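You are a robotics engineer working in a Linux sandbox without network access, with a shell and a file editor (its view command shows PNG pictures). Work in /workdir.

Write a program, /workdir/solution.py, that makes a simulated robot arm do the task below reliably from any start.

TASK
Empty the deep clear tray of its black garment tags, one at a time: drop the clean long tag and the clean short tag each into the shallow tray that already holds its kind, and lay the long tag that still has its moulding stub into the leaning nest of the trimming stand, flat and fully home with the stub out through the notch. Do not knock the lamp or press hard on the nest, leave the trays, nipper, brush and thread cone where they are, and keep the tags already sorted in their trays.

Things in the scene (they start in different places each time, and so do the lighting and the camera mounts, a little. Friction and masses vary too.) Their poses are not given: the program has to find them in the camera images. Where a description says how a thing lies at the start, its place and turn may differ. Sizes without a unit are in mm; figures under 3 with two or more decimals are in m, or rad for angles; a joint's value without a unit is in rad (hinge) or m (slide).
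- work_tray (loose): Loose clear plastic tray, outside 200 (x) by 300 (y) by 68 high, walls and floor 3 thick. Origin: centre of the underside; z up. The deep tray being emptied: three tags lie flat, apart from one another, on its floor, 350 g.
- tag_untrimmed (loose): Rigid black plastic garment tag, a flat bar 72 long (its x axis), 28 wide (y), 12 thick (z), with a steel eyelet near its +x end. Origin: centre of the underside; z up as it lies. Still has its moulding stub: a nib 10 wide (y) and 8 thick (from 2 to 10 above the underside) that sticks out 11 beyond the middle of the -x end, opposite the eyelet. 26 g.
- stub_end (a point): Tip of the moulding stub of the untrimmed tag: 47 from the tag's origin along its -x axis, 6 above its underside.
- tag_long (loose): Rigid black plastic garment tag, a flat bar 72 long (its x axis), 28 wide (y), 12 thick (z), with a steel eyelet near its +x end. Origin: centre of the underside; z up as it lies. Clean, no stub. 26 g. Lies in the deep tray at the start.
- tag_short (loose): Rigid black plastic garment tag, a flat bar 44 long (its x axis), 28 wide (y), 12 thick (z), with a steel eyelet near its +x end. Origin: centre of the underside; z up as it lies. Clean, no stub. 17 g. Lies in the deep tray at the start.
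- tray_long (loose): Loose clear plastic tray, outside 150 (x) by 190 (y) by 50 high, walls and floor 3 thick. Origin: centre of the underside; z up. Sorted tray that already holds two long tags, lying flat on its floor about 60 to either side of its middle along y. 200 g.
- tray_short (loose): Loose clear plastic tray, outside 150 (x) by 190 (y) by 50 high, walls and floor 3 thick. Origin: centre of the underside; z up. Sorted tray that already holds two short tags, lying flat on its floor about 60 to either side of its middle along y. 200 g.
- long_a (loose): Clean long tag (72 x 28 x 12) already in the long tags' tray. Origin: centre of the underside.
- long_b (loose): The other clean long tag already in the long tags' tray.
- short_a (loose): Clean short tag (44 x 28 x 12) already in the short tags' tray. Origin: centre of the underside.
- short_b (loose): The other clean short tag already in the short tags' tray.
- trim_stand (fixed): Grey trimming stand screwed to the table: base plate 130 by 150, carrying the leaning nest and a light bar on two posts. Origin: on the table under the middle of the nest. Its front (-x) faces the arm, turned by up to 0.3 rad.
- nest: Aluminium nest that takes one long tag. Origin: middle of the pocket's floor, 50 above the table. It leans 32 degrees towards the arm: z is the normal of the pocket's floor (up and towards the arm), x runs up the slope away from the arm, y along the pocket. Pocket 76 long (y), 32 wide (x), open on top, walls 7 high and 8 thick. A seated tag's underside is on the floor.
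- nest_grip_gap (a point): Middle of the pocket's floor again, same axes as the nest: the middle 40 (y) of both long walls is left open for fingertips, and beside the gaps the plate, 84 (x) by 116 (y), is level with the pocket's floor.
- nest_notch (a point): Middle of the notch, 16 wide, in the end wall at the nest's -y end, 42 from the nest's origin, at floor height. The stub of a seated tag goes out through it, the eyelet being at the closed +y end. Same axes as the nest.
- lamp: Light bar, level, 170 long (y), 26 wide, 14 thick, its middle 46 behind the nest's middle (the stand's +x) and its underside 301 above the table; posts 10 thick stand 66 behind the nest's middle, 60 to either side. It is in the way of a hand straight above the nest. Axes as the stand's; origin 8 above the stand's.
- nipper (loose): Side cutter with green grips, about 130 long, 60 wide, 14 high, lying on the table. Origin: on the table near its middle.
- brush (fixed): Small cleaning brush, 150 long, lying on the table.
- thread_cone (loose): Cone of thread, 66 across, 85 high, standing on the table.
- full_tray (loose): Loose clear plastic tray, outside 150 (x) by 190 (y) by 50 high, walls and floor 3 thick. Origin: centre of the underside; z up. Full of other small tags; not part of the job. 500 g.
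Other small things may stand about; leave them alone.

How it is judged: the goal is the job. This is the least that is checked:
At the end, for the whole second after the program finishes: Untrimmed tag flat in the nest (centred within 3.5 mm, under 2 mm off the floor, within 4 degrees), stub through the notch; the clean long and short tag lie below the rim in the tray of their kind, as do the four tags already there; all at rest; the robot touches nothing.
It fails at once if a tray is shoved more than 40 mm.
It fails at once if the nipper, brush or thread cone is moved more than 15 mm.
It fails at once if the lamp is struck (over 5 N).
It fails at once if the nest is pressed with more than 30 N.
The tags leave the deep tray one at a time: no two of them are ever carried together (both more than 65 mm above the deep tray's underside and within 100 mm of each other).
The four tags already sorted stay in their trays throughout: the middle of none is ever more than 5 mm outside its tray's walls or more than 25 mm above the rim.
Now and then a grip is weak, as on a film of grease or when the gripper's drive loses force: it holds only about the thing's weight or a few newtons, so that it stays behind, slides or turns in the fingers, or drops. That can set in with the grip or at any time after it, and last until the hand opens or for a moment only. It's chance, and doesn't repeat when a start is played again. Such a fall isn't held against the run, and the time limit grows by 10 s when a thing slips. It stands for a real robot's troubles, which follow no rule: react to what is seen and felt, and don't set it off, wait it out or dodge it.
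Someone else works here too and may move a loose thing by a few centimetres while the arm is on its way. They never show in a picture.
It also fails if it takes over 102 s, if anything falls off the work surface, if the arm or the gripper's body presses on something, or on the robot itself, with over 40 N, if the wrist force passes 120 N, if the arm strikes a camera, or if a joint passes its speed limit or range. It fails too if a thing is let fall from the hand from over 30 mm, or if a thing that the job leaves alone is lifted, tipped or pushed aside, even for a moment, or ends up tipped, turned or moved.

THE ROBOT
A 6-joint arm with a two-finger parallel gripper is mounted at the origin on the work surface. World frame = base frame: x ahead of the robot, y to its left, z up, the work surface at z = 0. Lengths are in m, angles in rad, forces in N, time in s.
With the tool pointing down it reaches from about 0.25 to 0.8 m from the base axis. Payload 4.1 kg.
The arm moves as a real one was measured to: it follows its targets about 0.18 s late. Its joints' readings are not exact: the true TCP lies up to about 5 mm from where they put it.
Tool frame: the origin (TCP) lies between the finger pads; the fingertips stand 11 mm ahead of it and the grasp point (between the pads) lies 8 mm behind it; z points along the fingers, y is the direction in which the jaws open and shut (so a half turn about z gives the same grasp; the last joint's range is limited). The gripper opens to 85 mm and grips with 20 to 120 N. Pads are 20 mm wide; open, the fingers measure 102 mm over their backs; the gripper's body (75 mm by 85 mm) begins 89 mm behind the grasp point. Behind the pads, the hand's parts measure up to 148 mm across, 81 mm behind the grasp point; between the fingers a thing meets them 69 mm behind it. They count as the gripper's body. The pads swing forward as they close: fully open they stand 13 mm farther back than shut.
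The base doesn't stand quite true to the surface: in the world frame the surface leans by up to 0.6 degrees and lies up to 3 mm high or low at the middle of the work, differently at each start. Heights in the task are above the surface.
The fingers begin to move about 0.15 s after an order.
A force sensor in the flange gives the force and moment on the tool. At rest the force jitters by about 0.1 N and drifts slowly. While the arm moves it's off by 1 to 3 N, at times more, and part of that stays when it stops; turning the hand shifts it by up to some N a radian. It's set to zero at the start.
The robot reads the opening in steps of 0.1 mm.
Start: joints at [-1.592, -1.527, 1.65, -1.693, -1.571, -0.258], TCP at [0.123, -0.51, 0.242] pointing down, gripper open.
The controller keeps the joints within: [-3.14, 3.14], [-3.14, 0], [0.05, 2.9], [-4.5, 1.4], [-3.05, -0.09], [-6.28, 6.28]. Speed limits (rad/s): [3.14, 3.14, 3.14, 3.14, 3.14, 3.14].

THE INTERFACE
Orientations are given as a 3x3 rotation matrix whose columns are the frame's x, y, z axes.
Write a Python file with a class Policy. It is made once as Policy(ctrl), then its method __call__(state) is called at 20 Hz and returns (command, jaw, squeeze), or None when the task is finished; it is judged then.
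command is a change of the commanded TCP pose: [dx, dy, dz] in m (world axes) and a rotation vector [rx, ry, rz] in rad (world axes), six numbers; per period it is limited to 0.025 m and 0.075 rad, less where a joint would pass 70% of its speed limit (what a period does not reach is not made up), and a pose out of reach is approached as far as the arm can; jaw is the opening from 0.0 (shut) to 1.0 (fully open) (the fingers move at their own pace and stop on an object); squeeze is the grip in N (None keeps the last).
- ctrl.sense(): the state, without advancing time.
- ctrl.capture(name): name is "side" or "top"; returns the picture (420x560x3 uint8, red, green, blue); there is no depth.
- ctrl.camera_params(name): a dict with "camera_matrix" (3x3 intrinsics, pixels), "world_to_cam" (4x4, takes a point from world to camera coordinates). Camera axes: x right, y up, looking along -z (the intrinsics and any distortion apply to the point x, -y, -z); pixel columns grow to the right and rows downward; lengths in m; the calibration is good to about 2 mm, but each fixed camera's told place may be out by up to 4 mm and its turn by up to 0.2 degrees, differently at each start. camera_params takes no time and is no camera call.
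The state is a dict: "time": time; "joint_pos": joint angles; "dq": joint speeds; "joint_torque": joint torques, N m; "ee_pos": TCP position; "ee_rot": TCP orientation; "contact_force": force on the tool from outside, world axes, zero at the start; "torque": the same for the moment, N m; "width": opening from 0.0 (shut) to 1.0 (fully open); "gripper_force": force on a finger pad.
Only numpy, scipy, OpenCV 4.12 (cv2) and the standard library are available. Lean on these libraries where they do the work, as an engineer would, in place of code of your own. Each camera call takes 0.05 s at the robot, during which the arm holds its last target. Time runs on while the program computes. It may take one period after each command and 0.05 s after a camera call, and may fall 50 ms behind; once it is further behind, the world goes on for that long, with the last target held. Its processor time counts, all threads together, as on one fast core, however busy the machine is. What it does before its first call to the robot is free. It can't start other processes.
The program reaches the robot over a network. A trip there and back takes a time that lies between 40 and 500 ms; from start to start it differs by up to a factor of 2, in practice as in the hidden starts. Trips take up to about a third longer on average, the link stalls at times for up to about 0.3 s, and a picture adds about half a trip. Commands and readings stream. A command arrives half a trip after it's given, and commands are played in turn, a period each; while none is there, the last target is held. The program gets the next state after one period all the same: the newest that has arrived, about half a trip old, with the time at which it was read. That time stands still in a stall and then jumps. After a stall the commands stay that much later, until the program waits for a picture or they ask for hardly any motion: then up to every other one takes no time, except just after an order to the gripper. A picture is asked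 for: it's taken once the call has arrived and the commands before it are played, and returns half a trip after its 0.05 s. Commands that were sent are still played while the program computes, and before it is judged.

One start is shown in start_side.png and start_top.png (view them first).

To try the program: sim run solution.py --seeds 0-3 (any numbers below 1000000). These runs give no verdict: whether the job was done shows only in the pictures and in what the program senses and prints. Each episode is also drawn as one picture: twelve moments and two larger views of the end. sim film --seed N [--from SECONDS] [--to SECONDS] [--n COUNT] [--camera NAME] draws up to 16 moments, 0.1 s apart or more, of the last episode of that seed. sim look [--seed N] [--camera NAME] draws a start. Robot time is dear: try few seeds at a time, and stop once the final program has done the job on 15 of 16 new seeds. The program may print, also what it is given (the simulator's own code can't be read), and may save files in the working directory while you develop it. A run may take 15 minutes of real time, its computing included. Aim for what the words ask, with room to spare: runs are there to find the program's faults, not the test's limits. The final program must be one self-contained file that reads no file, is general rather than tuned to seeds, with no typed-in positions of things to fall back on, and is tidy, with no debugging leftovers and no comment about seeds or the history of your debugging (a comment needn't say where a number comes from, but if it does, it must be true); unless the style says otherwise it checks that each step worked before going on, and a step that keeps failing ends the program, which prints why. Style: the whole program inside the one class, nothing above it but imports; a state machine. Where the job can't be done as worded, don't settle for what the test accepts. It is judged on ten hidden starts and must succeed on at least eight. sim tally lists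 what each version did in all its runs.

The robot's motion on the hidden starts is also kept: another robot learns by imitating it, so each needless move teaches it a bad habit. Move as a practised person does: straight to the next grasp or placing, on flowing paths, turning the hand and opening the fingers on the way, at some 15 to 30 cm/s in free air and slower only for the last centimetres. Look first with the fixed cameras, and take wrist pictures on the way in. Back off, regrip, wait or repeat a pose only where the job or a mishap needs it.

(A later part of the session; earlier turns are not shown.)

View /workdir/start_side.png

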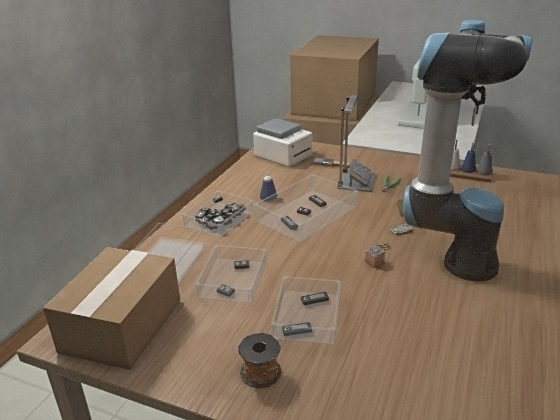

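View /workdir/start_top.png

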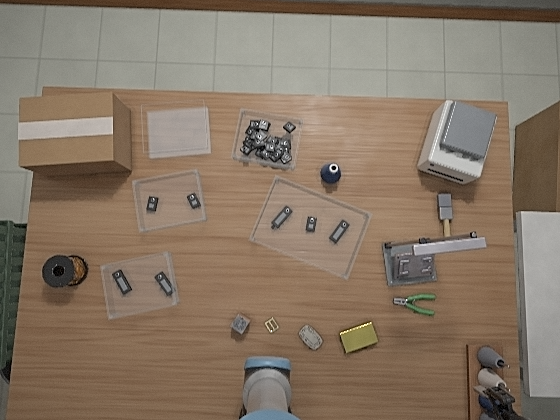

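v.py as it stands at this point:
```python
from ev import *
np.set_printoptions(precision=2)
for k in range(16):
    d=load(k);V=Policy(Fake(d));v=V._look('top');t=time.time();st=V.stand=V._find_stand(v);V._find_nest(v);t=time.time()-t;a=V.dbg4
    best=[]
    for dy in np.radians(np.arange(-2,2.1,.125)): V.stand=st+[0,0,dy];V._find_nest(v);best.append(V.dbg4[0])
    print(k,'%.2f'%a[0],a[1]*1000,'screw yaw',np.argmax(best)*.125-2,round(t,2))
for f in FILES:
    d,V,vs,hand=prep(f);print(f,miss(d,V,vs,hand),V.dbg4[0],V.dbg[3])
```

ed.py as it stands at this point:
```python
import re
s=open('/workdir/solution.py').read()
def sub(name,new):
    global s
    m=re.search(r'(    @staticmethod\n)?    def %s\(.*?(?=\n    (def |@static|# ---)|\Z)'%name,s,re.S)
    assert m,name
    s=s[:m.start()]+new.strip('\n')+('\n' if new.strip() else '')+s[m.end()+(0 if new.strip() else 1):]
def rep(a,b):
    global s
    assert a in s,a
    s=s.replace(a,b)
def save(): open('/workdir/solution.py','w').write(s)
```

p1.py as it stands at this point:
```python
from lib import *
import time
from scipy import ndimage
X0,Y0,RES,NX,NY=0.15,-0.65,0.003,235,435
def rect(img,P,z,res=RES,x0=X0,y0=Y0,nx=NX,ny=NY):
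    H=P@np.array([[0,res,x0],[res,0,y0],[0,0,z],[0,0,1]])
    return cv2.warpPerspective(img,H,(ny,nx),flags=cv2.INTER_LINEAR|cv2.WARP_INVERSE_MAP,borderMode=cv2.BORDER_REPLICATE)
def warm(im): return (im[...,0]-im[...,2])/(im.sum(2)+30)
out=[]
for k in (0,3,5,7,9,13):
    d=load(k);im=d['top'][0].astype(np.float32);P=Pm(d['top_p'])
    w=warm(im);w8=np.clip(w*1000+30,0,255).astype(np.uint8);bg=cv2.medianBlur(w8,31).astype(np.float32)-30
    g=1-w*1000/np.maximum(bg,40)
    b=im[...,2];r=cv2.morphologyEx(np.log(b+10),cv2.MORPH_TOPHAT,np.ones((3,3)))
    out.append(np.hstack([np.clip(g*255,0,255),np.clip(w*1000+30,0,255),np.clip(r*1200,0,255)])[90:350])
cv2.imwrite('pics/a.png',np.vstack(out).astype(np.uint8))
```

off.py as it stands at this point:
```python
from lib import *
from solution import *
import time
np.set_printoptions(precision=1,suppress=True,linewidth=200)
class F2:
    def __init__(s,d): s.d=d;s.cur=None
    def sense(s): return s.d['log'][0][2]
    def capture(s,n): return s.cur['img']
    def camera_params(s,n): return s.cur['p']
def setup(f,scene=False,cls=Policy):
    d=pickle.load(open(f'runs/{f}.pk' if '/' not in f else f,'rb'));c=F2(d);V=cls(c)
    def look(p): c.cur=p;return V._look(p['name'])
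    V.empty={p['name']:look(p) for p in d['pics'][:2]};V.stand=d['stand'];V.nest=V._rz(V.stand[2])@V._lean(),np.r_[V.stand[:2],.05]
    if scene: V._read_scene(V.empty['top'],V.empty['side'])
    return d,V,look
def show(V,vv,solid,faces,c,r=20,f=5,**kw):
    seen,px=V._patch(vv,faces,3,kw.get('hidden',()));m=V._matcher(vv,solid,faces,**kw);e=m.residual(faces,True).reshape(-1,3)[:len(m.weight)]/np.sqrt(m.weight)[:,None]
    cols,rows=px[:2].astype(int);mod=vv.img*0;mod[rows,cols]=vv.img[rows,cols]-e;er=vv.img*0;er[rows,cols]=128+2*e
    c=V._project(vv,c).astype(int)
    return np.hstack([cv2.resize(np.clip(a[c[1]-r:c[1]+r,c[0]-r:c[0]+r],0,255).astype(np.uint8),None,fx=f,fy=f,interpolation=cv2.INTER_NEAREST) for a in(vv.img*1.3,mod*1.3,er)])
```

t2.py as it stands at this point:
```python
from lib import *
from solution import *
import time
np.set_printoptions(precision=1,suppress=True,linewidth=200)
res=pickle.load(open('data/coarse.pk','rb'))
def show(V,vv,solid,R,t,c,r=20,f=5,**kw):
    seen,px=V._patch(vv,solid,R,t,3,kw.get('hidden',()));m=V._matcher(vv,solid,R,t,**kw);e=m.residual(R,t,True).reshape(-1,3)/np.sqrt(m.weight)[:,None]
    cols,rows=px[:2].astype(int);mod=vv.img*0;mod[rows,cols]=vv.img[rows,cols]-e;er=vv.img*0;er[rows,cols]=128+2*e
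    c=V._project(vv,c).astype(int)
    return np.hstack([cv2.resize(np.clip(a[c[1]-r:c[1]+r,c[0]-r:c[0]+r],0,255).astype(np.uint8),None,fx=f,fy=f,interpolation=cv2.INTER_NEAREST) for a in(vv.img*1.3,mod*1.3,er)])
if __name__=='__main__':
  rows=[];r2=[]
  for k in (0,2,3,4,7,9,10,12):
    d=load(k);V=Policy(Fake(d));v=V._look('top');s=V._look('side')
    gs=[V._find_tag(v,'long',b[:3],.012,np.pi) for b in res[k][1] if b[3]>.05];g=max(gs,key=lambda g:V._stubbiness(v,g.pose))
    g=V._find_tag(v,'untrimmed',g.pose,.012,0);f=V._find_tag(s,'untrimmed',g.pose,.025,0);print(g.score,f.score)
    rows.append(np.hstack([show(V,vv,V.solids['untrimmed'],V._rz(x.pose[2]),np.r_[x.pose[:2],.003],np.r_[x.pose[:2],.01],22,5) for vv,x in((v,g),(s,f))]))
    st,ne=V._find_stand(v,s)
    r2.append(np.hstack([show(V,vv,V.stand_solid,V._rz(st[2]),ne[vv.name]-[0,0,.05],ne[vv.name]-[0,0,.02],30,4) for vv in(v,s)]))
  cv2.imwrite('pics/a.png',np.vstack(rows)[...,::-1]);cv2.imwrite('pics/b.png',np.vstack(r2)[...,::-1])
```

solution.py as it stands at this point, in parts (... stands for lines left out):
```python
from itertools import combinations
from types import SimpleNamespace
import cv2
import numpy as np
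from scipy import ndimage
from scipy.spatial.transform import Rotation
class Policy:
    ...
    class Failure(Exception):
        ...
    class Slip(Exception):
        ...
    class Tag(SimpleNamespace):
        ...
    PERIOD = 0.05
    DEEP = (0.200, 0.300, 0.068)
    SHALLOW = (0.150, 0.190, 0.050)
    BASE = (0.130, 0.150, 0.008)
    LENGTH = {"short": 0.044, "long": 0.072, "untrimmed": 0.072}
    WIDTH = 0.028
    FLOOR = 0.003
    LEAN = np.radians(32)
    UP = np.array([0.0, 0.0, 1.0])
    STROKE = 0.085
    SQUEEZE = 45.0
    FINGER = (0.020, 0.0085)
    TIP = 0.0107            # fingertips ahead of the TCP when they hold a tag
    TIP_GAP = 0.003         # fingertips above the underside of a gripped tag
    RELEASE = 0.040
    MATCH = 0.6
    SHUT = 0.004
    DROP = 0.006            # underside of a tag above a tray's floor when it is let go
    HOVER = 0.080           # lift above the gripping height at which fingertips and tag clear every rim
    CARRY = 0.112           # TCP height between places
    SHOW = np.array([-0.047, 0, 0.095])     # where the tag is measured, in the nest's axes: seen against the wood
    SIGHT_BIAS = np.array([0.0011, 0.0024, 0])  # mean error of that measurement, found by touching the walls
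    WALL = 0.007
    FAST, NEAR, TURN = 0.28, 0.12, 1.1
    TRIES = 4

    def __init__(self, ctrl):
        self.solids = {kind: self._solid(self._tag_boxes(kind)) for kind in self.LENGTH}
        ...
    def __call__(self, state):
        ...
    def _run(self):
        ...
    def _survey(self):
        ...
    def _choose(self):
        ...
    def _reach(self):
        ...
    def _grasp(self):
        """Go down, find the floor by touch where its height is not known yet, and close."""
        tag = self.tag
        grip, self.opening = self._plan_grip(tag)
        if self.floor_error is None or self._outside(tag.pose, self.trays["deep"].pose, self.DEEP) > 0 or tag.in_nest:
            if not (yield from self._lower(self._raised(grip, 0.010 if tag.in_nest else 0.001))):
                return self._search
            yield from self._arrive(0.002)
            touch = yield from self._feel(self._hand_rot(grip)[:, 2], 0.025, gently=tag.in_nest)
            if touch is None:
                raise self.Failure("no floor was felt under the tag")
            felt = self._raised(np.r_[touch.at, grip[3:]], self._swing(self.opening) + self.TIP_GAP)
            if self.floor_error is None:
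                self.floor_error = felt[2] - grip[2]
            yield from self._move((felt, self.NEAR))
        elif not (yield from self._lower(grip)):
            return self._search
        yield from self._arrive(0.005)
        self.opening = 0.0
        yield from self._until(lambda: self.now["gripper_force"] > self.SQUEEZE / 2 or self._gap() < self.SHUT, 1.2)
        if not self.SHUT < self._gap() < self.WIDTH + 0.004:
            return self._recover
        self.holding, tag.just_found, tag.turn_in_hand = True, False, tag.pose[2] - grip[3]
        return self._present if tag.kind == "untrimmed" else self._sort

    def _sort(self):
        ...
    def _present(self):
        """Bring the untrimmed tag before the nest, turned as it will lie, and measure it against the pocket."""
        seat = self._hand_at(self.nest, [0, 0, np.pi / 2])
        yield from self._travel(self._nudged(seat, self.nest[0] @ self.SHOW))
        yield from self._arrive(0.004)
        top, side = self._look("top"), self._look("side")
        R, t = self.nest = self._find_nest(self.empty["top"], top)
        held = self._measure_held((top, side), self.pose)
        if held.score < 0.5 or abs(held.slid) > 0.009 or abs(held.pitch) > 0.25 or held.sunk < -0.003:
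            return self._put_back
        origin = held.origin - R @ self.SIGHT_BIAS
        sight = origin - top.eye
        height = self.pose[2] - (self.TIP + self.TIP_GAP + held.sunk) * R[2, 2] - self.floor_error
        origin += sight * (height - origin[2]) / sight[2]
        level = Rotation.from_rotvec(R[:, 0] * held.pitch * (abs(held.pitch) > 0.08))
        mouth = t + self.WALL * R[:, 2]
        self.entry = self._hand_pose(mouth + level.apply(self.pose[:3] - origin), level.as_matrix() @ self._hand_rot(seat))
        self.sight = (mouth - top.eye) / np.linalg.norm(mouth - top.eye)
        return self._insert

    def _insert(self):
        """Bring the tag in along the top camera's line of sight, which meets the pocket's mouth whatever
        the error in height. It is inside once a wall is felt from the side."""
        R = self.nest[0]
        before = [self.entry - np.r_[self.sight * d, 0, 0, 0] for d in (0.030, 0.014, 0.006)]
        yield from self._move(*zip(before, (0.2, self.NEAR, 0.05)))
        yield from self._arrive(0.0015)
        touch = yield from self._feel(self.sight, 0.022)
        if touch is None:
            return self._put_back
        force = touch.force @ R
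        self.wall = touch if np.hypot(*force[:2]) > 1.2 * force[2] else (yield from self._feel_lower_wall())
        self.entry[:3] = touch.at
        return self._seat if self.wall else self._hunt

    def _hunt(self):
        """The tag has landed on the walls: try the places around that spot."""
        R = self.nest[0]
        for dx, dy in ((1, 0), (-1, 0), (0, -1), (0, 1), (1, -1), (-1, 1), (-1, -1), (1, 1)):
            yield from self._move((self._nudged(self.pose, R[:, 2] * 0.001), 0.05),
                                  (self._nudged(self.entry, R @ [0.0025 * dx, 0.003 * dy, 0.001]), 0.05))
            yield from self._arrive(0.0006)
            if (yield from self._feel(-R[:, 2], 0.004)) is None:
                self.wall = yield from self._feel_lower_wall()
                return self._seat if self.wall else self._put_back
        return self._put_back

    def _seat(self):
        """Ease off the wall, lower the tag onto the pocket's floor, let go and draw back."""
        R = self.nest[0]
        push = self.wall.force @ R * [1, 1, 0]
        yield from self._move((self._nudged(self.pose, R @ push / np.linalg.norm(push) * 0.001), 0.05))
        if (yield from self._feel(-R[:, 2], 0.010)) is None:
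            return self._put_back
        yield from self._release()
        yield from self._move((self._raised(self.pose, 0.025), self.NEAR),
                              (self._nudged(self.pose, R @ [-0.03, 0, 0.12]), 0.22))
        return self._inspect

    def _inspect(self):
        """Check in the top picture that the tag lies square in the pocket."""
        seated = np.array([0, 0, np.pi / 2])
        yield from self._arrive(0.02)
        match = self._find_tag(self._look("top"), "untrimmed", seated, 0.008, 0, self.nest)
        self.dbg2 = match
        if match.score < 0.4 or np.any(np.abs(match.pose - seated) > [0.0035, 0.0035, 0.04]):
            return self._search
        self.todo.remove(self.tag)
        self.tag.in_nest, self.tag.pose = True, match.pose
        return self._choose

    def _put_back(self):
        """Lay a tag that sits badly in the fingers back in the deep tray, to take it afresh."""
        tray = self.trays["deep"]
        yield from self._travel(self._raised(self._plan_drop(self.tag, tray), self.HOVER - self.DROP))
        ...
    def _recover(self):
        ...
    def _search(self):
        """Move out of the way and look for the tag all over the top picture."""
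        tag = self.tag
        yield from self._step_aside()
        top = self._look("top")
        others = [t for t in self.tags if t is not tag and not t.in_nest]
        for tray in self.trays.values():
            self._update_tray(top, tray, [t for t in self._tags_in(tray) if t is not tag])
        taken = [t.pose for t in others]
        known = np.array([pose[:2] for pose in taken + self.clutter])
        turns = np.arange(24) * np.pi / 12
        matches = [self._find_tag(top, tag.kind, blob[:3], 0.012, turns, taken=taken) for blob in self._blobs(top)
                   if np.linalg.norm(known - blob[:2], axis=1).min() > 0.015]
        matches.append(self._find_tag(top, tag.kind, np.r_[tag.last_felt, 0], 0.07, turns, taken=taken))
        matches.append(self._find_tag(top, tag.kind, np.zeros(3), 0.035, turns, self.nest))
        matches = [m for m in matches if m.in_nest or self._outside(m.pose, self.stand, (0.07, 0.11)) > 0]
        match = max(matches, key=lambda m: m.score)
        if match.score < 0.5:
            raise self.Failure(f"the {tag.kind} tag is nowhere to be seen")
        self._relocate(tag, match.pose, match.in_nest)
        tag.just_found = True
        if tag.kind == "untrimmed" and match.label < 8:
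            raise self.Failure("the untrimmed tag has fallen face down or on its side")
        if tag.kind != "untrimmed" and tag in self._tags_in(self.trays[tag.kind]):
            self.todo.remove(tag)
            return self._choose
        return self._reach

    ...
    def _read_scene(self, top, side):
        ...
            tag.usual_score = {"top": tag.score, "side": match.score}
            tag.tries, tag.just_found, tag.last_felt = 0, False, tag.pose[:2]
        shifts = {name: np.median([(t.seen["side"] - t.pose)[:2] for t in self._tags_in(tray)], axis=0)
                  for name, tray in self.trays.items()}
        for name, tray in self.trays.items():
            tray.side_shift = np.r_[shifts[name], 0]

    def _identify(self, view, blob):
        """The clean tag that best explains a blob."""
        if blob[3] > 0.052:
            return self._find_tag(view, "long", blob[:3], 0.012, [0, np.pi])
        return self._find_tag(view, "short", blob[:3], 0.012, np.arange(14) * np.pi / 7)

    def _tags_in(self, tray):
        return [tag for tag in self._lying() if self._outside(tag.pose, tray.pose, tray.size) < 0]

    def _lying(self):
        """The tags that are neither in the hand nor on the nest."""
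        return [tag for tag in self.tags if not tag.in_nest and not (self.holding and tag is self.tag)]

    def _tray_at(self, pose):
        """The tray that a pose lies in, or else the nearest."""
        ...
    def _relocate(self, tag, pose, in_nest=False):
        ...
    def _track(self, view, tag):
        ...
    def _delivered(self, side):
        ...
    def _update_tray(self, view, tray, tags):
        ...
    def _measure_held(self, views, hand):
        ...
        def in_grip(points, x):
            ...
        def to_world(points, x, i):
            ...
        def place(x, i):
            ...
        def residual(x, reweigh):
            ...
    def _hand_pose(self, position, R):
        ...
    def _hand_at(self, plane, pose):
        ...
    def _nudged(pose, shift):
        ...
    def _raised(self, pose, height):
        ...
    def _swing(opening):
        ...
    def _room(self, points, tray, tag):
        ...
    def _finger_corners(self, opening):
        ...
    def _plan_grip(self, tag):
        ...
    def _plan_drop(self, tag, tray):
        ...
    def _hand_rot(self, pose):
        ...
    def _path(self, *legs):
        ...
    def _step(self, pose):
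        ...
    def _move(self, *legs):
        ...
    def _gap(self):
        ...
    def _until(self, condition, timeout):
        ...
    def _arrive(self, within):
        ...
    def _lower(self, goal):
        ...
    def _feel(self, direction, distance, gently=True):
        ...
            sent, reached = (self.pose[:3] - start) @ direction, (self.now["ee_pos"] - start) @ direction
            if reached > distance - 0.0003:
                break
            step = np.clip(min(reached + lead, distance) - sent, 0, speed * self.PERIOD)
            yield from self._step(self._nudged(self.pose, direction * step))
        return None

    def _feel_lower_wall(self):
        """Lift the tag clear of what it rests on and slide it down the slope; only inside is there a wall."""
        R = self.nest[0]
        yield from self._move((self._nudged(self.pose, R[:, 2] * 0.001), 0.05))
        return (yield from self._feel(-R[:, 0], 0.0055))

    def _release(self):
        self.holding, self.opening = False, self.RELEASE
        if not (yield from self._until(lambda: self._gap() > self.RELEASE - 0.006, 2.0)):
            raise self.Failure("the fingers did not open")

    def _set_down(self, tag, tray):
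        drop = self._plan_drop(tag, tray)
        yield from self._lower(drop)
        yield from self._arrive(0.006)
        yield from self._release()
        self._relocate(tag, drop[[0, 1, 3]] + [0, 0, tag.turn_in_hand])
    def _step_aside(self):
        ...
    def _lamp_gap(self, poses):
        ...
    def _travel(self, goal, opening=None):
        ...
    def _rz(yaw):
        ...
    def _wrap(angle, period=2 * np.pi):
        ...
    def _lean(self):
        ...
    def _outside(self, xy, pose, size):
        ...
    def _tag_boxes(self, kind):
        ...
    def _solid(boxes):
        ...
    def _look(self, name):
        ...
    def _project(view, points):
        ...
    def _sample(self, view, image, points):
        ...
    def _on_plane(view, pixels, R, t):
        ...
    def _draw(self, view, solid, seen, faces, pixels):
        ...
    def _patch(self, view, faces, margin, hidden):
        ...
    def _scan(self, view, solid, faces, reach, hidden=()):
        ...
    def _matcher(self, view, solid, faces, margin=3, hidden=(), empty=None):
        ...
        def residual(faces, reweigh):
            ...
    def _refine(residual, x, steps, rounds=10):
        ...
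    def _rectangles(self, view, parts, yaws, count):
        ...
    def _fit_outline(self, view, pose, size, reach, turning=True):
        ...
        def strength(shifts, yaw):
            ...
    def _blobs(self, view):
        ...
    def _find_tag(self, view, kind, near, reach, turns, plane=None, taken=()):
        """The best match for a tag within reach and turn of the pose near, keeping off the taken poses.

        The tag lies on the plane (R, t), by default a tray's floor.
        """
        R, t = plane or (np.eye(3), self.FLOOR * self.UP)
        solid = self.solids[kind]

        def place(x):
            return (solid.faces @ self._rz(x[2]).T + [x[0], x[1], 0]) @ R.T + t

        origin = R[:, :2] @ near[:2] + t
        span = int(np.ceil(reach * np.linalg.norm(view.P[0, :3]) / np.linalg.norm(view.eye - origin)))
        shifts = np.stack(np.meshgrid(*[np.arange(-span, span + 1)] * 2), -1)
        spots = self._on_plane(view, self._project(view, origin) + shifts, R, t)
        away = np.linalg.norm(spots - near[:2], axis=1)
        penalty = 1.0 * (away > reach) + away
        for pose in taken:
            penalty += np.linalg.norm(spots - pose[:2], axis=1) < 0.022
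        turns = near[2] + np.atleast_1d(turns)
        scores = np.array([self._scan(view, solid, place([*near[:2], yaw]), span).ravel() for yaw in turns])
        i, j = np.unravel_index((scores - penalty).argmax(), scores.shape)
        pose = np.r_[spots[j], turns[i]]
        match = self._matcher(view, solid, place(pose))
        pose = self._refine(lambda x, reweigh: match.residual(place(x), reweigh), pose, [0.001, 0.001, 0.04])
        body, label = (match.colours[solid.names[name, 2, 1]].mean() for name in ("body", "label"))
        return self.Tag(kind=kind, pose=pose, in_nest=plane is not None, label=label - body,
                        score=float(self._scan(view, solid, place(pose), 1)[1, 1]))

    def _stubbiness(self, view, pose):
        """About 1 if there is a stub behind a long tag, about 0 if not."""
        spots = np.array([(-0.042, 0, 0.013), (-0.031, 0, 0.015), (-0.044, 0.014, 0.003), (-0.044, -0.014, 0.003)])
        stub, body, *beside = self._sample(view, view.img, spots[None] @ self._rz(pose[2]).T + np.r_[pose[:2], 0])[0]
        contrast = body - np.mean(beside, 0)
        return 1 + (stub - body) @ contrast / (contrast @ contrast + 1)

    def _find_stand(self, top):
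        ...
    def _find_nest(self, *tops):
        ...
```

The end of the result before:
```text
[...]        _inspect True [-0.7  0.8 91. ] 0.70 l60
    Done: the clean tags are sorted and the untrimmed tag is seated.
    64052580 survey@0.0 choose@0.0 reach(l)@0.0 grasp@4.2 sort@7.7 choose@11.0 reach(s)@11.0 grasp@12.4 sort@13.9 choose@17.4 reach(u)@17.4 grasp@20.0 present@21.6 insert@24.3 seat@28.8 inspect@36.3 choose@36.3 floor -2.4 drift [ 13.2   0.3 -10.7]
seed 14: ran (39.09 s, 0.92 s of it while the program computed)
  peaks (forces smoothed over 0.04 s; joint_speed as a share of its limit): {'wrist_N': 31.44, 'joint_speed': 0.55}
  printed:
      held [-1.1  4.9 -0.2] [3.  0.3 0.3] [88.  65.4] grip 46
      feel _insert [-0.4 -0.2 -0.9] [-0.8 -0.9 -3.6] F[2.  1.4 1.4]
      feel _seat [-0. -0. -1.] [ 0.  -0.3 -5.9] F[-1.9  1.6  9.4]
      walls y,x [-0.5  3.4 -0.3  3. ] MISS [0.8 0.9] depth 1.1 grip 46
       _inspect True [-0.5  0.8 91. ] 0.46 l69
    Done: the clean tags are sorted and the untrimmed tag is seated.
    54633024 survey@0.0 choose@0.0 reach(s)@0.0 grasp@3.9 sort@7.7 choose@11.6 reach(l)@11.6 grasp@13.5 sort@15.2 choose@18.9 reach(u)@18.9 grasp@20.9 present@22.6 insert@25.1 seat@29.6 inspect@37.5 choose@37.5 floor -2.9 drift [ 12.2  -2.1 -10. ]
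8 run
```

```bash
cd /workdir; sim tally; cat > v.py <<'E'
from off import *
import glob,os
r=[]
fs=sorted(glob.glob('runs/*.pk'),key=os.path.getmtime)[-14:]
for f in fs:
    d=pickle.load(open(f,'rb'));t=[p['img'] for p in d['pics'] if p['name']=='top'];a,b=[cv2.cvtColor(x,cv2.COLOR_RGB2GRAY)[90:340,60:480] for x in(t[0],t[-1])]
    r.append(np.dstack([a,a,b]))
r+=[r[0]*0]*2
cv2.imwrite('pics/a.png',np.vstack([np.hstack(r[i:i+4]) for i in(0,4,8,12)]))
E
python3 v.py
cat > sp.py <<'E'
from off import *
import sys
im=np.full((300*len(sys.argv[1:]),1800,3),255,np.uint8)
for k,f in enumerate(sys.argv[1:]):
    d=pickle.load(open(f'runs/{f}.pk','rb'));t=np.array([l[2]['time'] for l in d['log']]);p=np.array([l[2]['ee_pos'] for l in d['log']]);t,i=np.unique(t,return_index=True);p=p[i]
    v=np.r_[0,np.linalg.norm(np.diff(p,axis=0),axis=1)/np.diff(t)];F=np.array([np.linalg.norm(d['log'][j][2]['contact_force']) for j in i])
    for y,c in((v*700,(255,0,0)),(p[:,2]*1000,(0,150,0)),(F*5,(0,0,255))): cv2.polylines(im,[np.c_[t*45,300*k+290-y].astype(np.int32)],False,c)
    for a,b in zip(d['log'],d['log'][1:]):
        if a[3]!=b[3]: cv2.putText(im,b[3][1:],(int(b[2]['time']*45),300*k+20),0,.5,0);cv2.line(im,(int(b[2]['time']*45),300*k),(int(b[2]['time']*45),300*k+290),(200,200,200))
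cv2.imwrite('pics/b.png',im)
E
python3 sp.py 47663450 66452204 56603515
```

View /workdir/pics/a.png

View /workdir/pics/b.png

```text
version 1, grab.py: 2 runs, on seeds 0-1; peak wrist force 0 N, highest fall 0 mm, largest shift of a thing to be left alone 0 mm
version 2, grab.py: 14 runs, on seeds 2-15; peak wrist force 0 N, highest fall 0 mm, largest shift of a thing to be left alone 0 mm
version 3, exp.py: 2 runs, on seeds 5,14; peak wrist force 25 N, highest fall 0 mm, largest shift of a thing to be left alone 1 mm
version 4, dev.py: 4 runs, on seeds 0-3; peak wrist force 40 N, highest fall 7 mm, largest shift of a thing to be left alone 1 mm
version 5, dev.py: 6 runs, on seeds 1-6; peak wrist force 37 N, highest fall 13 mm, largest shift of a thing to be left alone 1 mm
version 6, dev.py: 8 runs, on seeds 7-14; peak wrist force 31 N, highest fall 3 mm, largest shift of a thing to be left alone 1 mm
The program as it stands hasn't run.
```

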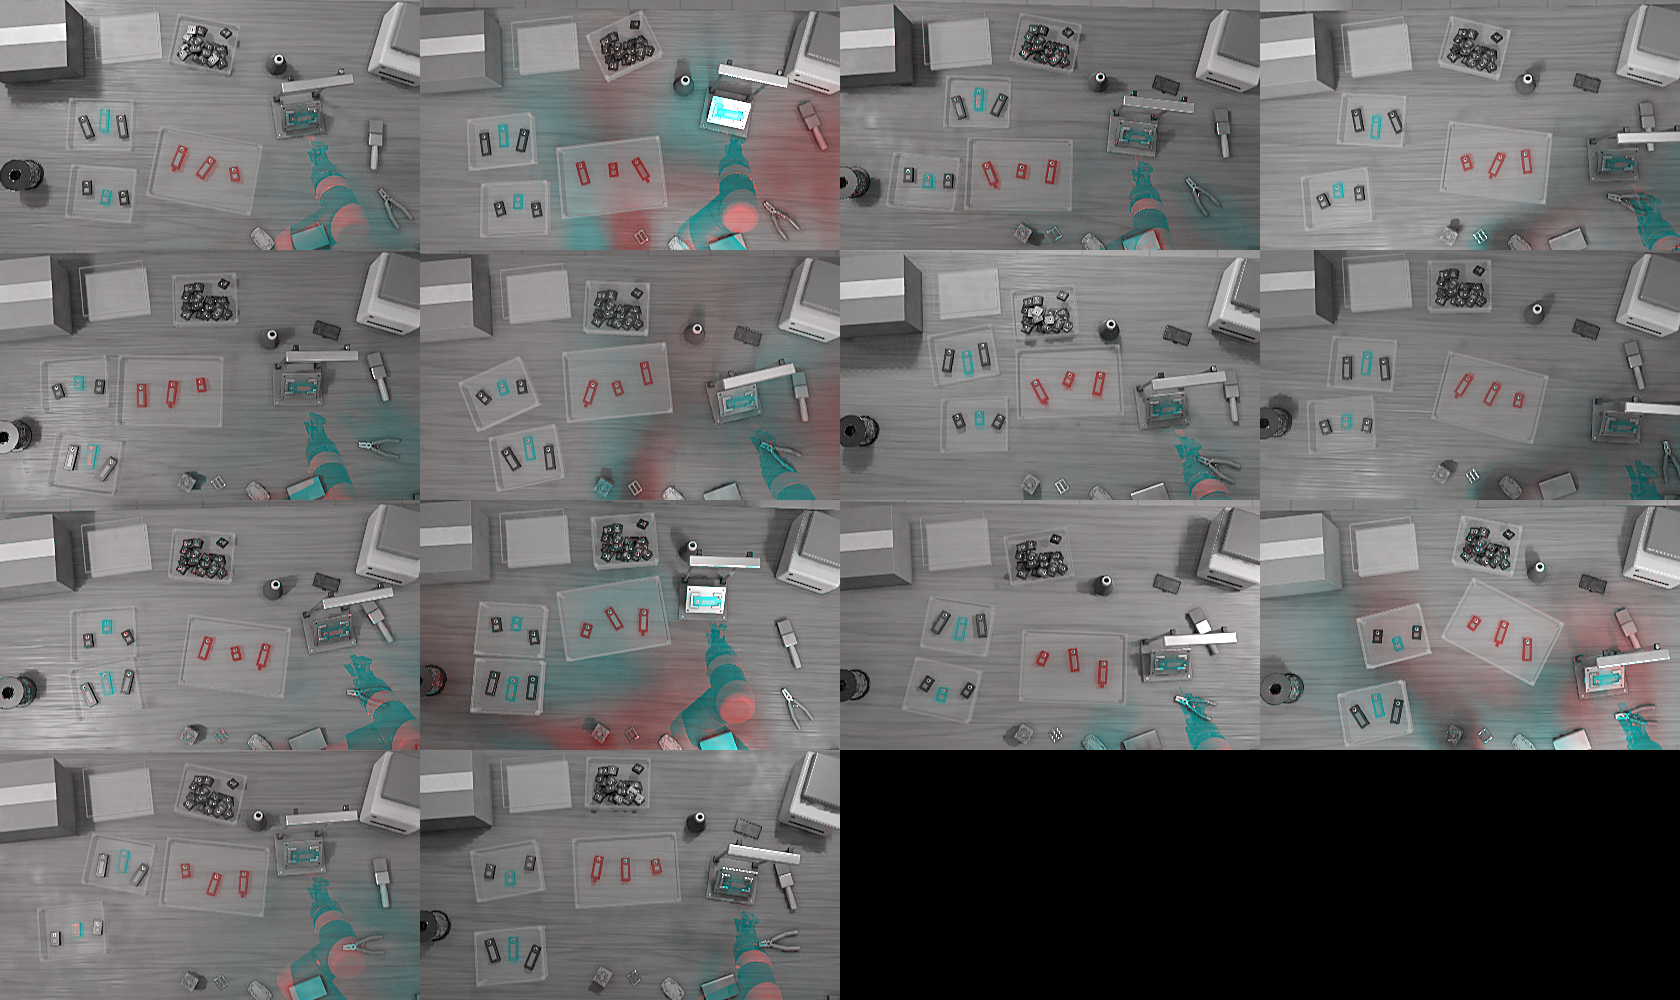

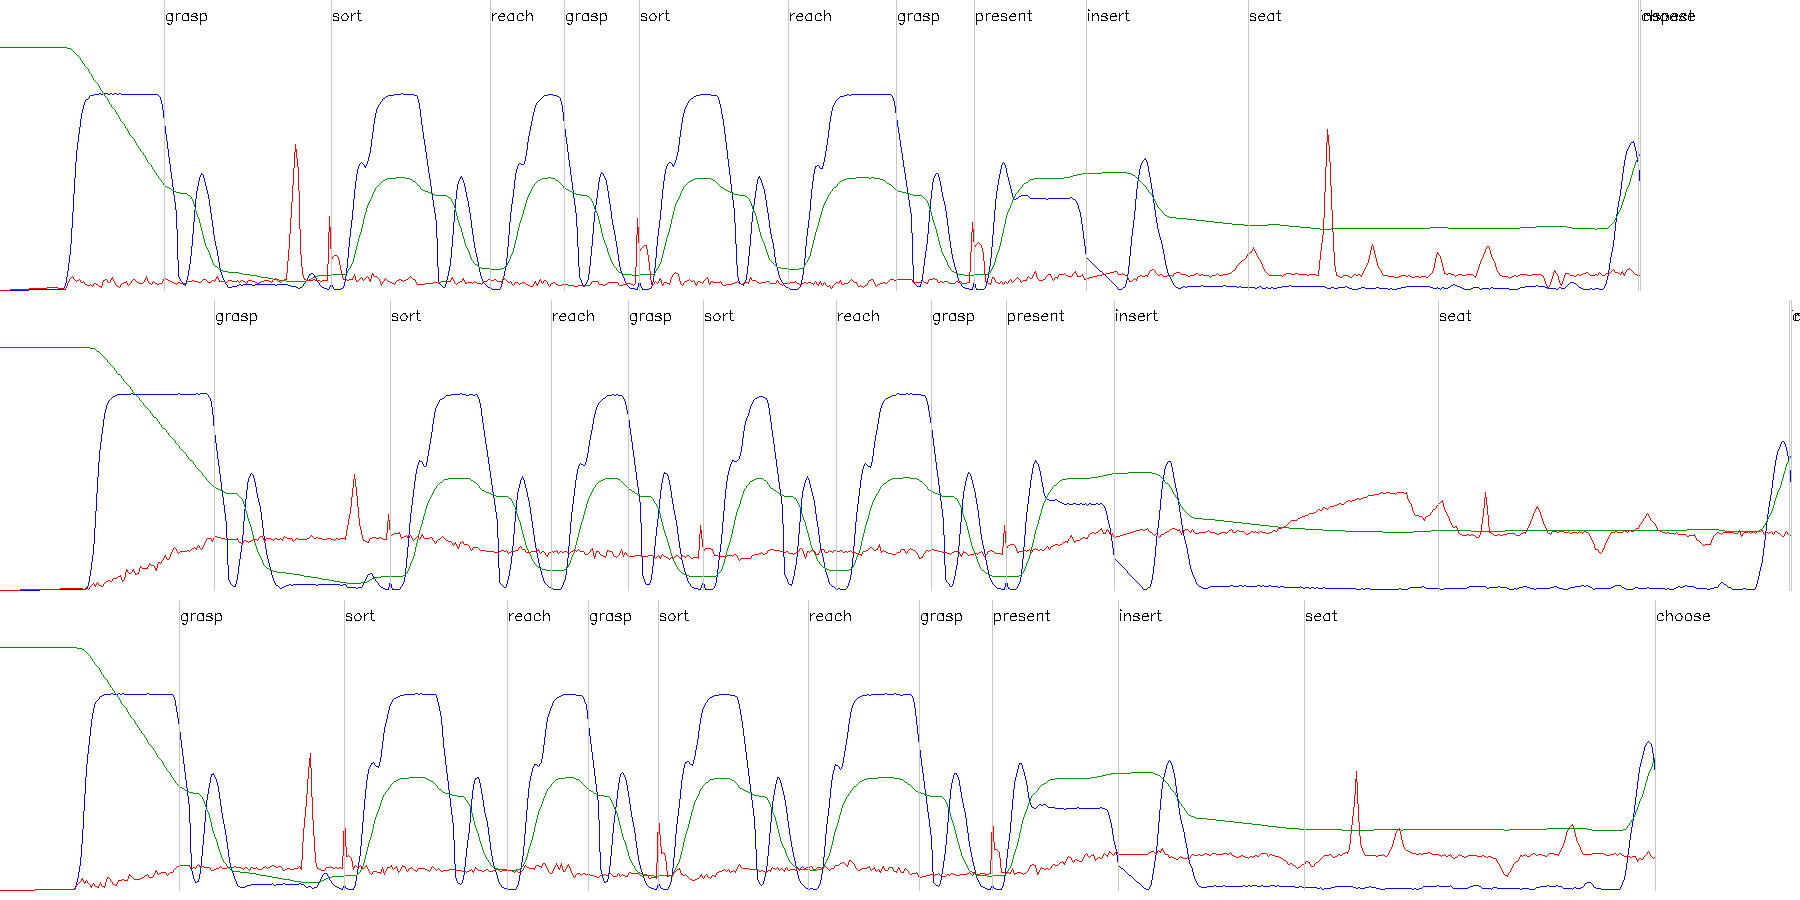

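```bash
cd /workdir; python3 - <<'E'
from ed import *
rep("[0.0011, 0.0024, 0]","[0.0016, 0.0025, 0]")
sub('_feel','''
    def _feel(self, direction, distance, speed):
        """Creep on until contact and stop there; returns its place and force, or None if nothing was met.

        The target never runs more than LAG's worth of travel ahead of the last reading, which bounds
        the force however late the readings are.
        """
        start, forces = self.pose[:3].copy(), []
        for _ in range(round((distance / speed * 3 + 2) / self.PERIOD)):
            forces.append(self.now["contact_force"])
            force = forces[-1] - np.median(forces[-40:], axis=0)
            if np.linalg.norm(force) > 2.2 and -force @ direction > 1.0:
                touch = SimpleNamespace(at=self.now["ee_pos"].copy(), force=force)
                yield from self._step(np.r_[touch.at - 0.0004 * direction, self.pose[3:]])
                return touch
            sent, reached = (self.pose[:3] - start) @ direction, (self.now["ee_pos"] - start) @ direction
            if reached > distance - 0.0003:
                break
            step = np.clip(min(reached + speed * self.LAG, distance) - sent, 0, speed * self.PERIOD)
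            yield from self._step(self._nudged(self.pose, direction * step))
        return None

    def _ease(self, shift):
        """Move off a contact, and wait for the readings to show it."""
        yield from self._step(self._nudged(self.pose, shift))
        yield from self._arrive(0.0003)
''')
sub('_feel_lower_wall','''
    def _feel_lower_wall(self):
        """Lift the tag clear of what it rests on and slide it down the slope; only inside is there a wall."""
        R = self.nest[0]
        yield from self._ease(R[:, 2] * 0.0007)
        touch = yield from self._feel(-R[:, 0], 0.0055, self.CREEP)
        return touch if touch and self._sideways(touch) else None

    def _sideways(self, touch):
        force = touch.force @ self.nest[0]
        return np.hypot(*force[:2]) > 1.3 * abs(force[2])
''')
rep('''        R = self.nest[0]
        before =''','''        before =''')
rep("(0.030, 0.014, 0.006)","(0.030, 0.012, 0.004)")
rep("self._feel(self.sight, 0.022)","self._feel(self.sight, 0.020, self.NEST_CREEP)")
rep('''        force = touch.force @ R
        self.wall = touch if np.hypot(*force[:2]) > 1.2 * force[2] else''','''        self.wall = touch if self._sideways(touch) else''')
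rep('''            yield from self._move((self._nudged(self.pose, R[:, 2] * 0.001), 0.05),
                                  (self._nudged(self.entry, R @ [0.0025 * dx, 0.003 * dy, 0.001]), 0.05))
            yield from self._arrive(0.0006)
            if (yield from self._feel(-R[:, 2], 0.004)) is None:''','''            yield from self._move((self._nudged(self.entry, R @ [0.0025 * dx, 0.003 * dy, 0.001]), 0.05))
            yield from self._arrive(0.0004)
            if (yield from self._feel(-R[:, 2], 0.004, self.NEST_CREEP)) is None:''')
rep('''        yield from self._move((self._nudged(self.pose, R @ push / np.linalg.norm(push) * 0.001), 0.05))
        if (yield from self._feel(-R[:, 2], 0.010)) is None:''','''        yield from self._ease(R @ push / np.linalg.norm(push) * 0.0008)
        if (yield from self._feel(-R[:, 2], 0.010, self.NEST_CREEP)) is None:''')
rep("0.025, gently=tag.in_nest)","0.025, self.NEST_CREEP if tag.in_nest else self.CREEP)")
rep("0.010 if tag.in_nest else 0.001","0.008 if tag.in_nest else 0.0")
rep("    TRIES = 4\n","    CREEP, NEST_CREEP = 0.007, 0.0035\n    LAG = 0.32\n    TRIES = 4\n")
sub('_inspect','''
    def _inspect(self):
        """Check in the top picture that the tag lies square in the pocket."""
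        yield from self._arrive(0.02)
        match = self._find_tag(self._look("top"), "untrimmed", self.SEATED, 0.008, 0, self.nest)
        self._relocate(self.tag, match.pose, in_nest=True)
        if not self._is_seated(match):
            return self._search
        self.todo.remove(self.tag)
        return self._choose
''')
rep("    def _stubbiness(","""    def _is_seated(self, match):
        return (match.in_nest and match.score > 0.35 and match.label > 15
                and np.all(np.abs(match.pose - self.SEATED) < [0.0035, 0.0035, 0.045]))

    def _stubbiness(""")
rep("self._hand_at(self.nest, [0, 0, np.pi / 2])","self._hand_at(self.nest, self.SEATED)")
rep("    WALL =","    SEATED = np.array([0, 0, np.pi / 2])\n    WALL =")
rep('''        match = max(matches, key=lambda m: m.score)
        if match.score < 0.5:
            raise self.Failure(f"the {tag.kind} tag is nowhere to be seen")
''','''        for match in matches:
            match.score += 0.2 * (match.in_nest and match.label > 15)     # the nest's walls spoil a match
        match = max(matches, key=lambda m: m.score)
        if match.score < 0.55:
            raise self.Failure(f"the {tag.kind} tag is nowhere to be seen")
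''')
rep('''        if tag.kind != "untrimmed" and tag in self._tags_in(self.trays[tag.kind]):''','''        if self._is_seated(match) if tag.kind == "untrimmed" else tag in self._tags_in(self.trays[tag.kind]):''')
rep("matches.append(self._find_tag(top, tag.kind, np.zeros(3), 0.035","matches.append(self._find_tag(top, tag.kind, self.SEATED, 0.035")
rep('''        pose = np.r_[spots[j], turns[i]]''','''        pose = np.r_[spots[j], turns[i]]''')
sub('_identify','''
    def _identify(self, view, blob):
        """The clean tag that best explains a blob."""
        matches = []
        if blob[3] > 0.045:
            matches.append(self._find_tag(view, "long", blob[:3], 0.012, [0, np.pi]))
        if blob[3] < 0.058:
            matches.append(self._find_tag(view, "short", blob[:3], 0.012, np.arange(14) * np.pi / 7))
        return max(matches, key=lambda match: match.score)
''')
save()
E
mkdir -p looks; for k in $(seq 100 159); do p=$(sim look --seed $k --camera top | awk '{print $2}'); mv $p looks/$k.png; done
cat > t3.py <<'E'
from off import *
from multiprocessing import Pool
def run(k):
    d=load(0);d['top']=[cv2.imread(f'looks/{k}.png')[...,::-1].copy()];V=Policy(Fake(d));v=V._look('top')
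    try: V._read_scene(v,v)
    except V.Failure as e: return k,str(e)
    st=sorted(round(float(V._stubbiness(v,t.pose)),2) for t in V.todo if t.kind!='short')
    off=max(np.abs(np.abs(V._rz(tr.pose[2]).T@(g.pose-tr.pose))[1]-.06) for n,tr in V.trays.items() if n!='deep' for g in V._tags_in(tr))
    return k,'min %.2f stub %s screws %.2f %s lamp %.0f off %.0f n %s yaw %.2f'%(min(t.score for t in V.tags),st,V.dbg4[0],V.dbg4[1][:2]*1000,1000*min(V._lamp_gap(V._plan_grip(g)[0][None]) for g in V.todo),off*1000,[len(V._tags_in(t)) for t in V.trays.values()],V._wrap([t for t in V.todo if t.kind=='untrimmed'][0].pose[2])),V.stand*[1000,1000,57]
with Pool(4) as p:
    for r in p.map(run,range(100,160)): print(*r)
E
OMP_NUM_THREADS=1 OPENBLAS_NUM_THREADS=1 python3 t3.py
```

```bash
cd /workdir; cat > t4.py <<'E'
from off import *
import glob,os,copy
from multiprocessing import Pool
def run(f):
    d,V,look=setup(f,True);rng=np.random.default_rng(len(d['log']));out=[];n=0;terr=[]
    order=[];V.floor_error=0
    for p in d['pics']:
        if p['state'] not in('_reach','_sort') or p['name']!='side': continue
        v=look(p)
        tray=V._tray_at(p['pose']) if p['state']=='_sort' else V.trays['deep']
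        tags=V._tags_in(tray) if p['state']=='_sort' else [min(V._lying(),key=lambda t:np.linalg.norm(t.pose[:2]-p['pose'][:2]))]
        if p['state']=='_reach' and tags[0] not in V.todo: break
        for trial in range(4):
            al=V._tags_in(tray);keep=[(t.pose.copy(),copy.deepcopy(t.seen)) for t in al];tp=tray.pose.copy()
            a=rng.uniform(0,6.3);sh=rng.uniform(.02,.05)*np.array([np.cos(a),np.sin(a),0]);whole=trial%2;dy=rng.uniform(-.15,.15) if whole else rng.uniform(-.5,.5)
            for t in (al if whole else tags[:1]):
                c=sh+[0,0,dy]+(np.r_[(V._rz(dy)-np.eye(3))[:2,:2]@(t.pose-tp)[:2],0] if whole else 0);t.pose=t.pose+c;t.seen={k:x+c for k,x in t.seen.items()}
            if whole: tray.pose=tp+sh+[0,0,dy]
            ok=V._update_tray(v,tray,tags);n+=1
            e=max(np.linalg.norm((t.pose-k[0])*[1,1,.036]) for t,k in zip(al,keep) if t in tags);te=np.linalg.norm((tray.pose-tp)*[1,1,.1]);terr.append(round(te*1000))
            if not ok or e>.004: out.append((p['state'],tags[0].kind,whole,(sh*1000).round().tolist(),ok,round(e*1000)))
            for t,k in zip(al,keep): t.pose,t.seen=k
            tray.pose=tp
        if p['state']=='_reach': V.tags.remove(tags[0]);V.todo.remove(tags[0])
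        if not V.todo: break
    return f,n,out,'tray',sorted(terr)[-4:]
with Pool(4) as p:
    for r in p.map(run,sorted(glob.glob('runs/*.pk'),key=os.path.getmtime)[-14:]): print(*r)
E
OMP_NUM_THREADS=1 OPENBLAS_NUM_THREADS=1 python3 t4.py
```

```text
100 min 0.75 stub [-0.0, 1.21] screws 0.42 [ 0.6 -0.4] lamp 217 off 9 n [3, 2, 2] yaw 0.45 [ 566.8 -357.5   -2.9]
101 min 0.78 stub [-0.0, 1.23] screws 0.57 [-0.4  1.8] lamp 78 off 4 n [3, 2, 2] yaw -0.11 [ 502.6 -473.3  -14.9]
102 min 0.79 stub [0.01, 0.99] screws 0.39 [ 1.  -0.2] lamp 115 off 5 n [3, 2, 2] yaw 0.07 [ 561.  -293.4   -3.6]
103 min 0.80 stub [-0.01, 1.25] screws 0.51 [-0.4  0.2] lamp 43 off 9 n [3, 2, 2] yaw -0.26 [ 610.9 -314.3    3.1]
104 min 0.82 stub [-0.0, 0.94] screws 0.48 [1.6 0.2] lamp 121 off 7 n [3, 2, 2] yaw -0.44 [ 532.2 -388.3   -5.6]
105 min 0.72 stub [0.41, 1.19] screws 0.52 [ 0.8 -0.6] lamp 109 off 7 n [3, 2, 2] yaw 0.00 [ 516.6 -332.3   -7.5]
106 min 0.72 stub [-0.02, 1.0] screws 0.52 [0.6 1.2] lamp 137 off 7 n [3, 2, 2] yaw 0.25 [ 542.5 -354.5  -12. ]
107 min 0.79 stub [-0.0, 1.17] screws 0.35 [0.8 0.6] lamp 69 off 8 n [3, 2, 2] yaw -0.41 [ 474.  -350.    -5.1]
108 min 0.76 stub [0.1, 1.3] screws 0.51 [0.  1.4] lamp 112 off 7 n [3, 2, 2] yaw -0.01 [ 431. -388.    1.]
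109 min 0.81 stub [-0.04, 1.17] screws 0.36 [1.2 0. ] lamp 157 off 8 n [3, 2, 2] yaw 0.14 [ 573.8 -355.9   -3.9]
110 min 0.78 stub [0.02, 1.14] screws 0.60 [1.6 2.8] lamp 106 off 6 n [3, 2, 2] yaw -0.21 [ 546.7 -431.6   13.7]
111 min 0.77 stub [0.07, 1.26] screws 0.25 [ 2.6 -1. ] lamp 72 off 7 n [3, 2, 2] yaw 0.03 [ 574.  -267.     2.6]
112 min 0.73 stub [-0.03, 1.04] screws 0.58 [ 0.2 -1.6] lamp 166 off 6 n [3, 2, 2] yaw -0.52 [ 613.2 -363.    -9.4]
113 the two sorted long tags were not seen
114 min 0.74 stub [0.05, 1.12] screws 0.39 [-2.8 -0.2] lamp 140 off 11 n [3, 2, 2] yaw 0.25 [ 499.2 -439.6  -14.9]
115 min 0.77 stub [0.16, 1.17] screws 0.41 [2.4 0.4] lamp 44 off 9 n [3, 2, 2] yaw 0.40 [ 508.8 -294.4    0. ]
116 min 0.75 stub [0.0, 1.1] screws 0.37 [-1.4  0.4] lamp 97 off 7 n [3, 2, 2] yaw 0.34 [ 594.3 -384.8   16.1]
117 min 0.74 stub [-0.04, 1.16] screws 0.48 [0.  0.8] lamp 105 off 8 n [3, 2, 2] yaw 0.31 [ 600.8 -347.6    6.2]
118 min 0.75 stub [0.01, 1.15] screws 0.52 [-1.6  0.2] lamp 163 off 3 n [3, 2, 2] yaw 0.33 [ 608.2 -368.7  -15.4]
119 min 0.82 stub [-0.01, 1.11] screws 0.58 [ 4.2 -0.4] lamp 29 off 7 n [3, 2, 2] yaw -0.65 [ 473.5 -341.8  -12.3]
120 min 0.81 stub [-0.06, 1.13] screws 0.14 [ 1.4 -1. ] lamp 35 off 6 n [3, 2, 2] yaw -0.09 [ 461.  -417.6   13.7]
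121 min 0.80 stub [0.28, 1.21] screws 0.44 [1.8 0.8] lamp 146 off 7 n [3, 2, 2] yaw 0.48 [ 492.  -402.3  -11.6]
122 min 0.67 stub [0.1, 1.08] screws 0.37 [ 1.2 -0.4] lamp 109 off 10 n [3, 2, 2] yaw -0.20 [ 485.8 -423.1  -10.4]
123 min 0.77 stub [0.28, 1.05] screws 0.45 [-4.2  0.4] lamp 118 off 4 n [3, 2, 2] yaw 0.45 [ 437.2 -379.6   -6.7]
124 the two sorted long tags were not seen
125 min 0.77 stub [0.06, 1.23] screws 0.41 [ 0.8 -1.2] lamp 120 off 4 n [3, 2, 2] yaw -0.47 [ 487.4 -340.7  -12.7]
126 min 0.82 stub [0.54, 1.04] screws 0.46 [0.  1.4] lamp 106 off 8 n [3, 2, 2] yaw -0.56 [ 503.5 -349.8    9.2]
127 min 0.79 stub [0.47, 1.19] screws 0.31 [-0.2  1. ] lamp 45 off 8 n [3, 2, 2] yaw 0.02 [ 496.4 -323.9   -3.4]
128 min 0.80 stub [-0.0, 1.15] screws 0.19 [0.6 1. ] lamp 45 off 8 n [3, 2, 2] yaw 0.44 [ 518.  -405.9    8.2]
129 min 0.80 stub [-0.02, 1.21] screws 0.36 [-0.4  1.2] lamp 60 off 9 n [3, 2, 2] yaw 0.30 [ 427.4 -379.7   -8.4]
130 min 0.74 stub [-0.02, 1.05] screws 0.45 [ 0.6 -0.2] lamp 62 off 8 n [3, 2, 2] yaw -0.22 [ 454.5 -373.8  -10.3]
131 min 0.79 stub [-0.05, 1.14] screws 0.44 [2.4 0.6] lamp 104 off 6 n [3, 2, 2] yaw -0.11 [ 460.9 -420.6  -10.4]
132 min 0.72 stub [0.12, 1.13] screws 0.58 [ 2.4 -1. ] lamp 146 off 7 n [3, 2, 2] yaw 0.45 [ 552.7 -322.    16.2]
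133 min 0.67 stub [0.18, 1.01] screws 0.42 [0.6 2. ] lamp 134 off 7 n [3, 2, 2] yaw 0.41 [ 507.5 -390.5   16.9]
134 min 0.68 stub [0.0, 1.09] screws 0.50 [ 0.2 -0.4] lamp 60 off 8 n [3, 2, 2] yaw -0.01 [ 514.7 -371.8  -12. ]
135 min 0.73 stub [-0.07, 1.11] screws 0.46 [ 3.6 -1.4] lamp 17 off 9 n [3, 2, 2] yaw 0.49 [ 554.  -256.     6.2]
136 no deep tray with two long tags and a short one was seen
137 min 0.79 stub [0.32, 1.11] screws 0.32 [-0.2  1.4] lamp 55 off 6 n [3, 2, 2] yaw -0.02 [ 500.9 -437.9   16.8]
138 min 0.71 stub [0.05, 0.99] screws 0.41 [0.2 0.2] lamp 104 off 7 n [3, 2, 2] yaw -0.35 [ 535.3 -398.7    5.8]
139 min 0.80 stub [0.14, 1.12] screws 0.31 [0.4 0.4] lamp 142 off 4 n [3, 2, 2] yaw 0.37 [ 515.5 -311.    -0.3]
140 min 0.76 stub [0.21, 1.38] screws 0.50 [-4.4 -1.8] lamp 85 off 4 n [3, 2, 2] yaw -0.28 [ 523.2 -257.3   10.6]
141 min 0.74 stub [-0.05, 1.06] screws 0.62 [0.8 1.8] lamp 106 off 8 n [3, 2, 2] yaw -0.19 [ 423.5 -440.5    3.1]
142 min 0.73 stub [0.12, 1.23] screws 0.50 [-3.  0.] lamp 118 off 9 n [3, 2, 2] yaw 0.70 [ 557.8 -408.7    8.7]
143 min 0.70 stub [0.01, 1.28] screws 0.51 [0. 1.] lamp 114 off 5 n [3, 2, 2] yaw 0.06 [ 554.8 -406.     8.9]
144 min 0.84 stub [0.05, 1.06] screws 0.33 [-1.   0.6] lamp 110 off 9 n [3, 2, 2] yaw 0.41 [ 524.  -385.3    0.2]
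145 min 0.81 stub [-0.02, 1.06] screws 0.60 [-0.6 -0.4] lamp 70 off 5 n [3, 2, 2] yaw 0.36 [ 494.1 -322.8   16.2]
146 min 0.78 stub [0.19, 1.15] screws 0.46 [ 2.4 -1.4] lamp 130 off 6 n [3, 2, 2] yaw -0.14 [ 510.  -303.5    6.8]
147 min 0.79 stub [0.03, 1.0] screws 0.52 [1.2 0.2] lamp 123 off 9 n [3, 2, 2] yaw -0.51 [ 524.1 -302.9   -3.6]
148 min 0.75 stub [0.15, 1.3] screws 0.51 [1.6 3.4] lamp 109 off 6 n [3, 2, 2] yaw 0.37 [ 475.1 -427.5    8.2]
149 min 0.74 stub [-0.03, 1.24] screws 0.45 [1.6 1.4] lamp -33 off 8 n [3, 2, 2] yaw 0.30 [ 469.3 -302.4   10.3]
150 min 0.83 stub [0.07, 1.23] screws 0.50 [-1.4 -0.2] lamp 141 off 7 n [3, 2, 2] yaw 0.17 [ 489.7 -338.5   -0.2]
151 min 0.70 stub [0.03, 1.03] screws 0.26 [-1.6 -1. ] lamp 126 off 9 n [3, 2, 2] yaw 0.57 [ 656.4 -244.7  -12.8]
152 min 0.77 stub [0.21, 1.18] screws 0.51 [-0.8  1.6] lamp 101 off 7 n [3, 2, 2] yaw 0.43 [ 632.3 -354.4   -2.4]
153 min 0.80 stub [0.04, 1.23] screws 0.06 [ 0.4 -1.2] lamp 2 off 5 n [3, 2, 2] yaw -0.17 [ 459.3 -398.2   13.9]
154 min 0.78 stub [0.03, 1.18] screws 0.55 [ 1.8 -0.8] lamp 137 off 3 n [3, 2, 2] yaw -0.18 [ 504.8 -309.3  -14.9]
155 min 0.77 stub [0.34, 0.98] screws 0.57 [2.2 0. ] lamp -1 off 7 n [3, 2, 2] yaw 0.45 [ 415.3 -291.3    0.7]
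156 min 0.70 stub [0.02, 1.2] screws 0.38 [-2.4  0.4] lamp 39 off 6 n [3, 2, 2] yaw -0.19 [ 511.5 -357.1   11.8]
157 min 0.73 stub [-0.05, 1.18] screws 0.55 [ 1.2 -2.4] lamp 63 off 6 n [3, 2, 2] yaw 0.33 [ 541.  -233.9  -15.6]
158 min 0.70 stub [0.02, 1.1] screws 0.20 [-2.4  1.6] lamp 106 off 9 n [3, 2, 2] yaw -0.47 [ 460.4 -340.    -3.4]
159 min 0.74 stub [0.34, 1.14] screws 0.52 [0.6 2.6] lamp 135 off 9 n [3, 2, 2] yaw 0.18 [ 519.8 -347.6  -13.3]
```

```text
runs/59522331.pk 20 [] tray [10, 10, 11, 11]
runs/62962671.pk 20 [('_sort', 'short', 1, [-8.0, -42.0, 0.0], True, 28), ('_sort', 'short', 0, [-1.0, -30.0, 0.0], True, 28), ('_sort', 'long', 1, [26.0, -11.0, 0.0], True, 17), ('_sort', 'long', 1, [-13.0, -19.0, 0.0], True, 17)] tray [17, 17, 17, 18]
runs/55952417.pk 20 [] tray [12, 12, 13, 13]
runs/46534091.pk 20 [] tray [9, 9, 9, 9]
runs/53802516.pk 20 [] tray [13, 13, 13, 13]
runs/51943099.pk 20 [] tray [10, 10, 11, 12]
runs/49763037.pk 20 [('_sort', 'short', 1, [-43.0, -2.0, 0.0], True, 19)] tray [12, 12, 73, 74]
runs/42404490.pk 20 [('_sort', 'long', 1, [-31.0, -4.0, 0.0], True, 16)] tray [10, 10, 10, 10]
runs/56603515.pk 20 [] tray [14, 14, 14, 14]
runs/66452204.pk 20 [('_sort', 'long', 1, [-42.0, 25.0, 0.0], True, 17)] tray [9, 9, 9, 9]
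runs/47663450.pk 20 [('_reach', 'long', 0, [7.0, 32.0, 0.0], True, 19), ('_sort', 'long', 1, [22.0, -26.0, 0.0], True, 19), ('_sort', 'long', 1, [29.0, 6.0, 0.0], True, 18)] tray [20, 60, 60, 60]
runs/42163663.pk 20 [('_reach', 'untrimmed', 1, [44.0, 9.0, 0.0], True, 16), ('_reach', 'untrimmed', 0, [21.0, 42.0, 0.0], True, 16)] tray [9, 9, 10, 10]
runs/64052580.pk 20 [] tray [14, 14, 14, 14]
runs/54633024.pk 20 [] tray [8, 9, 9, 9]
```

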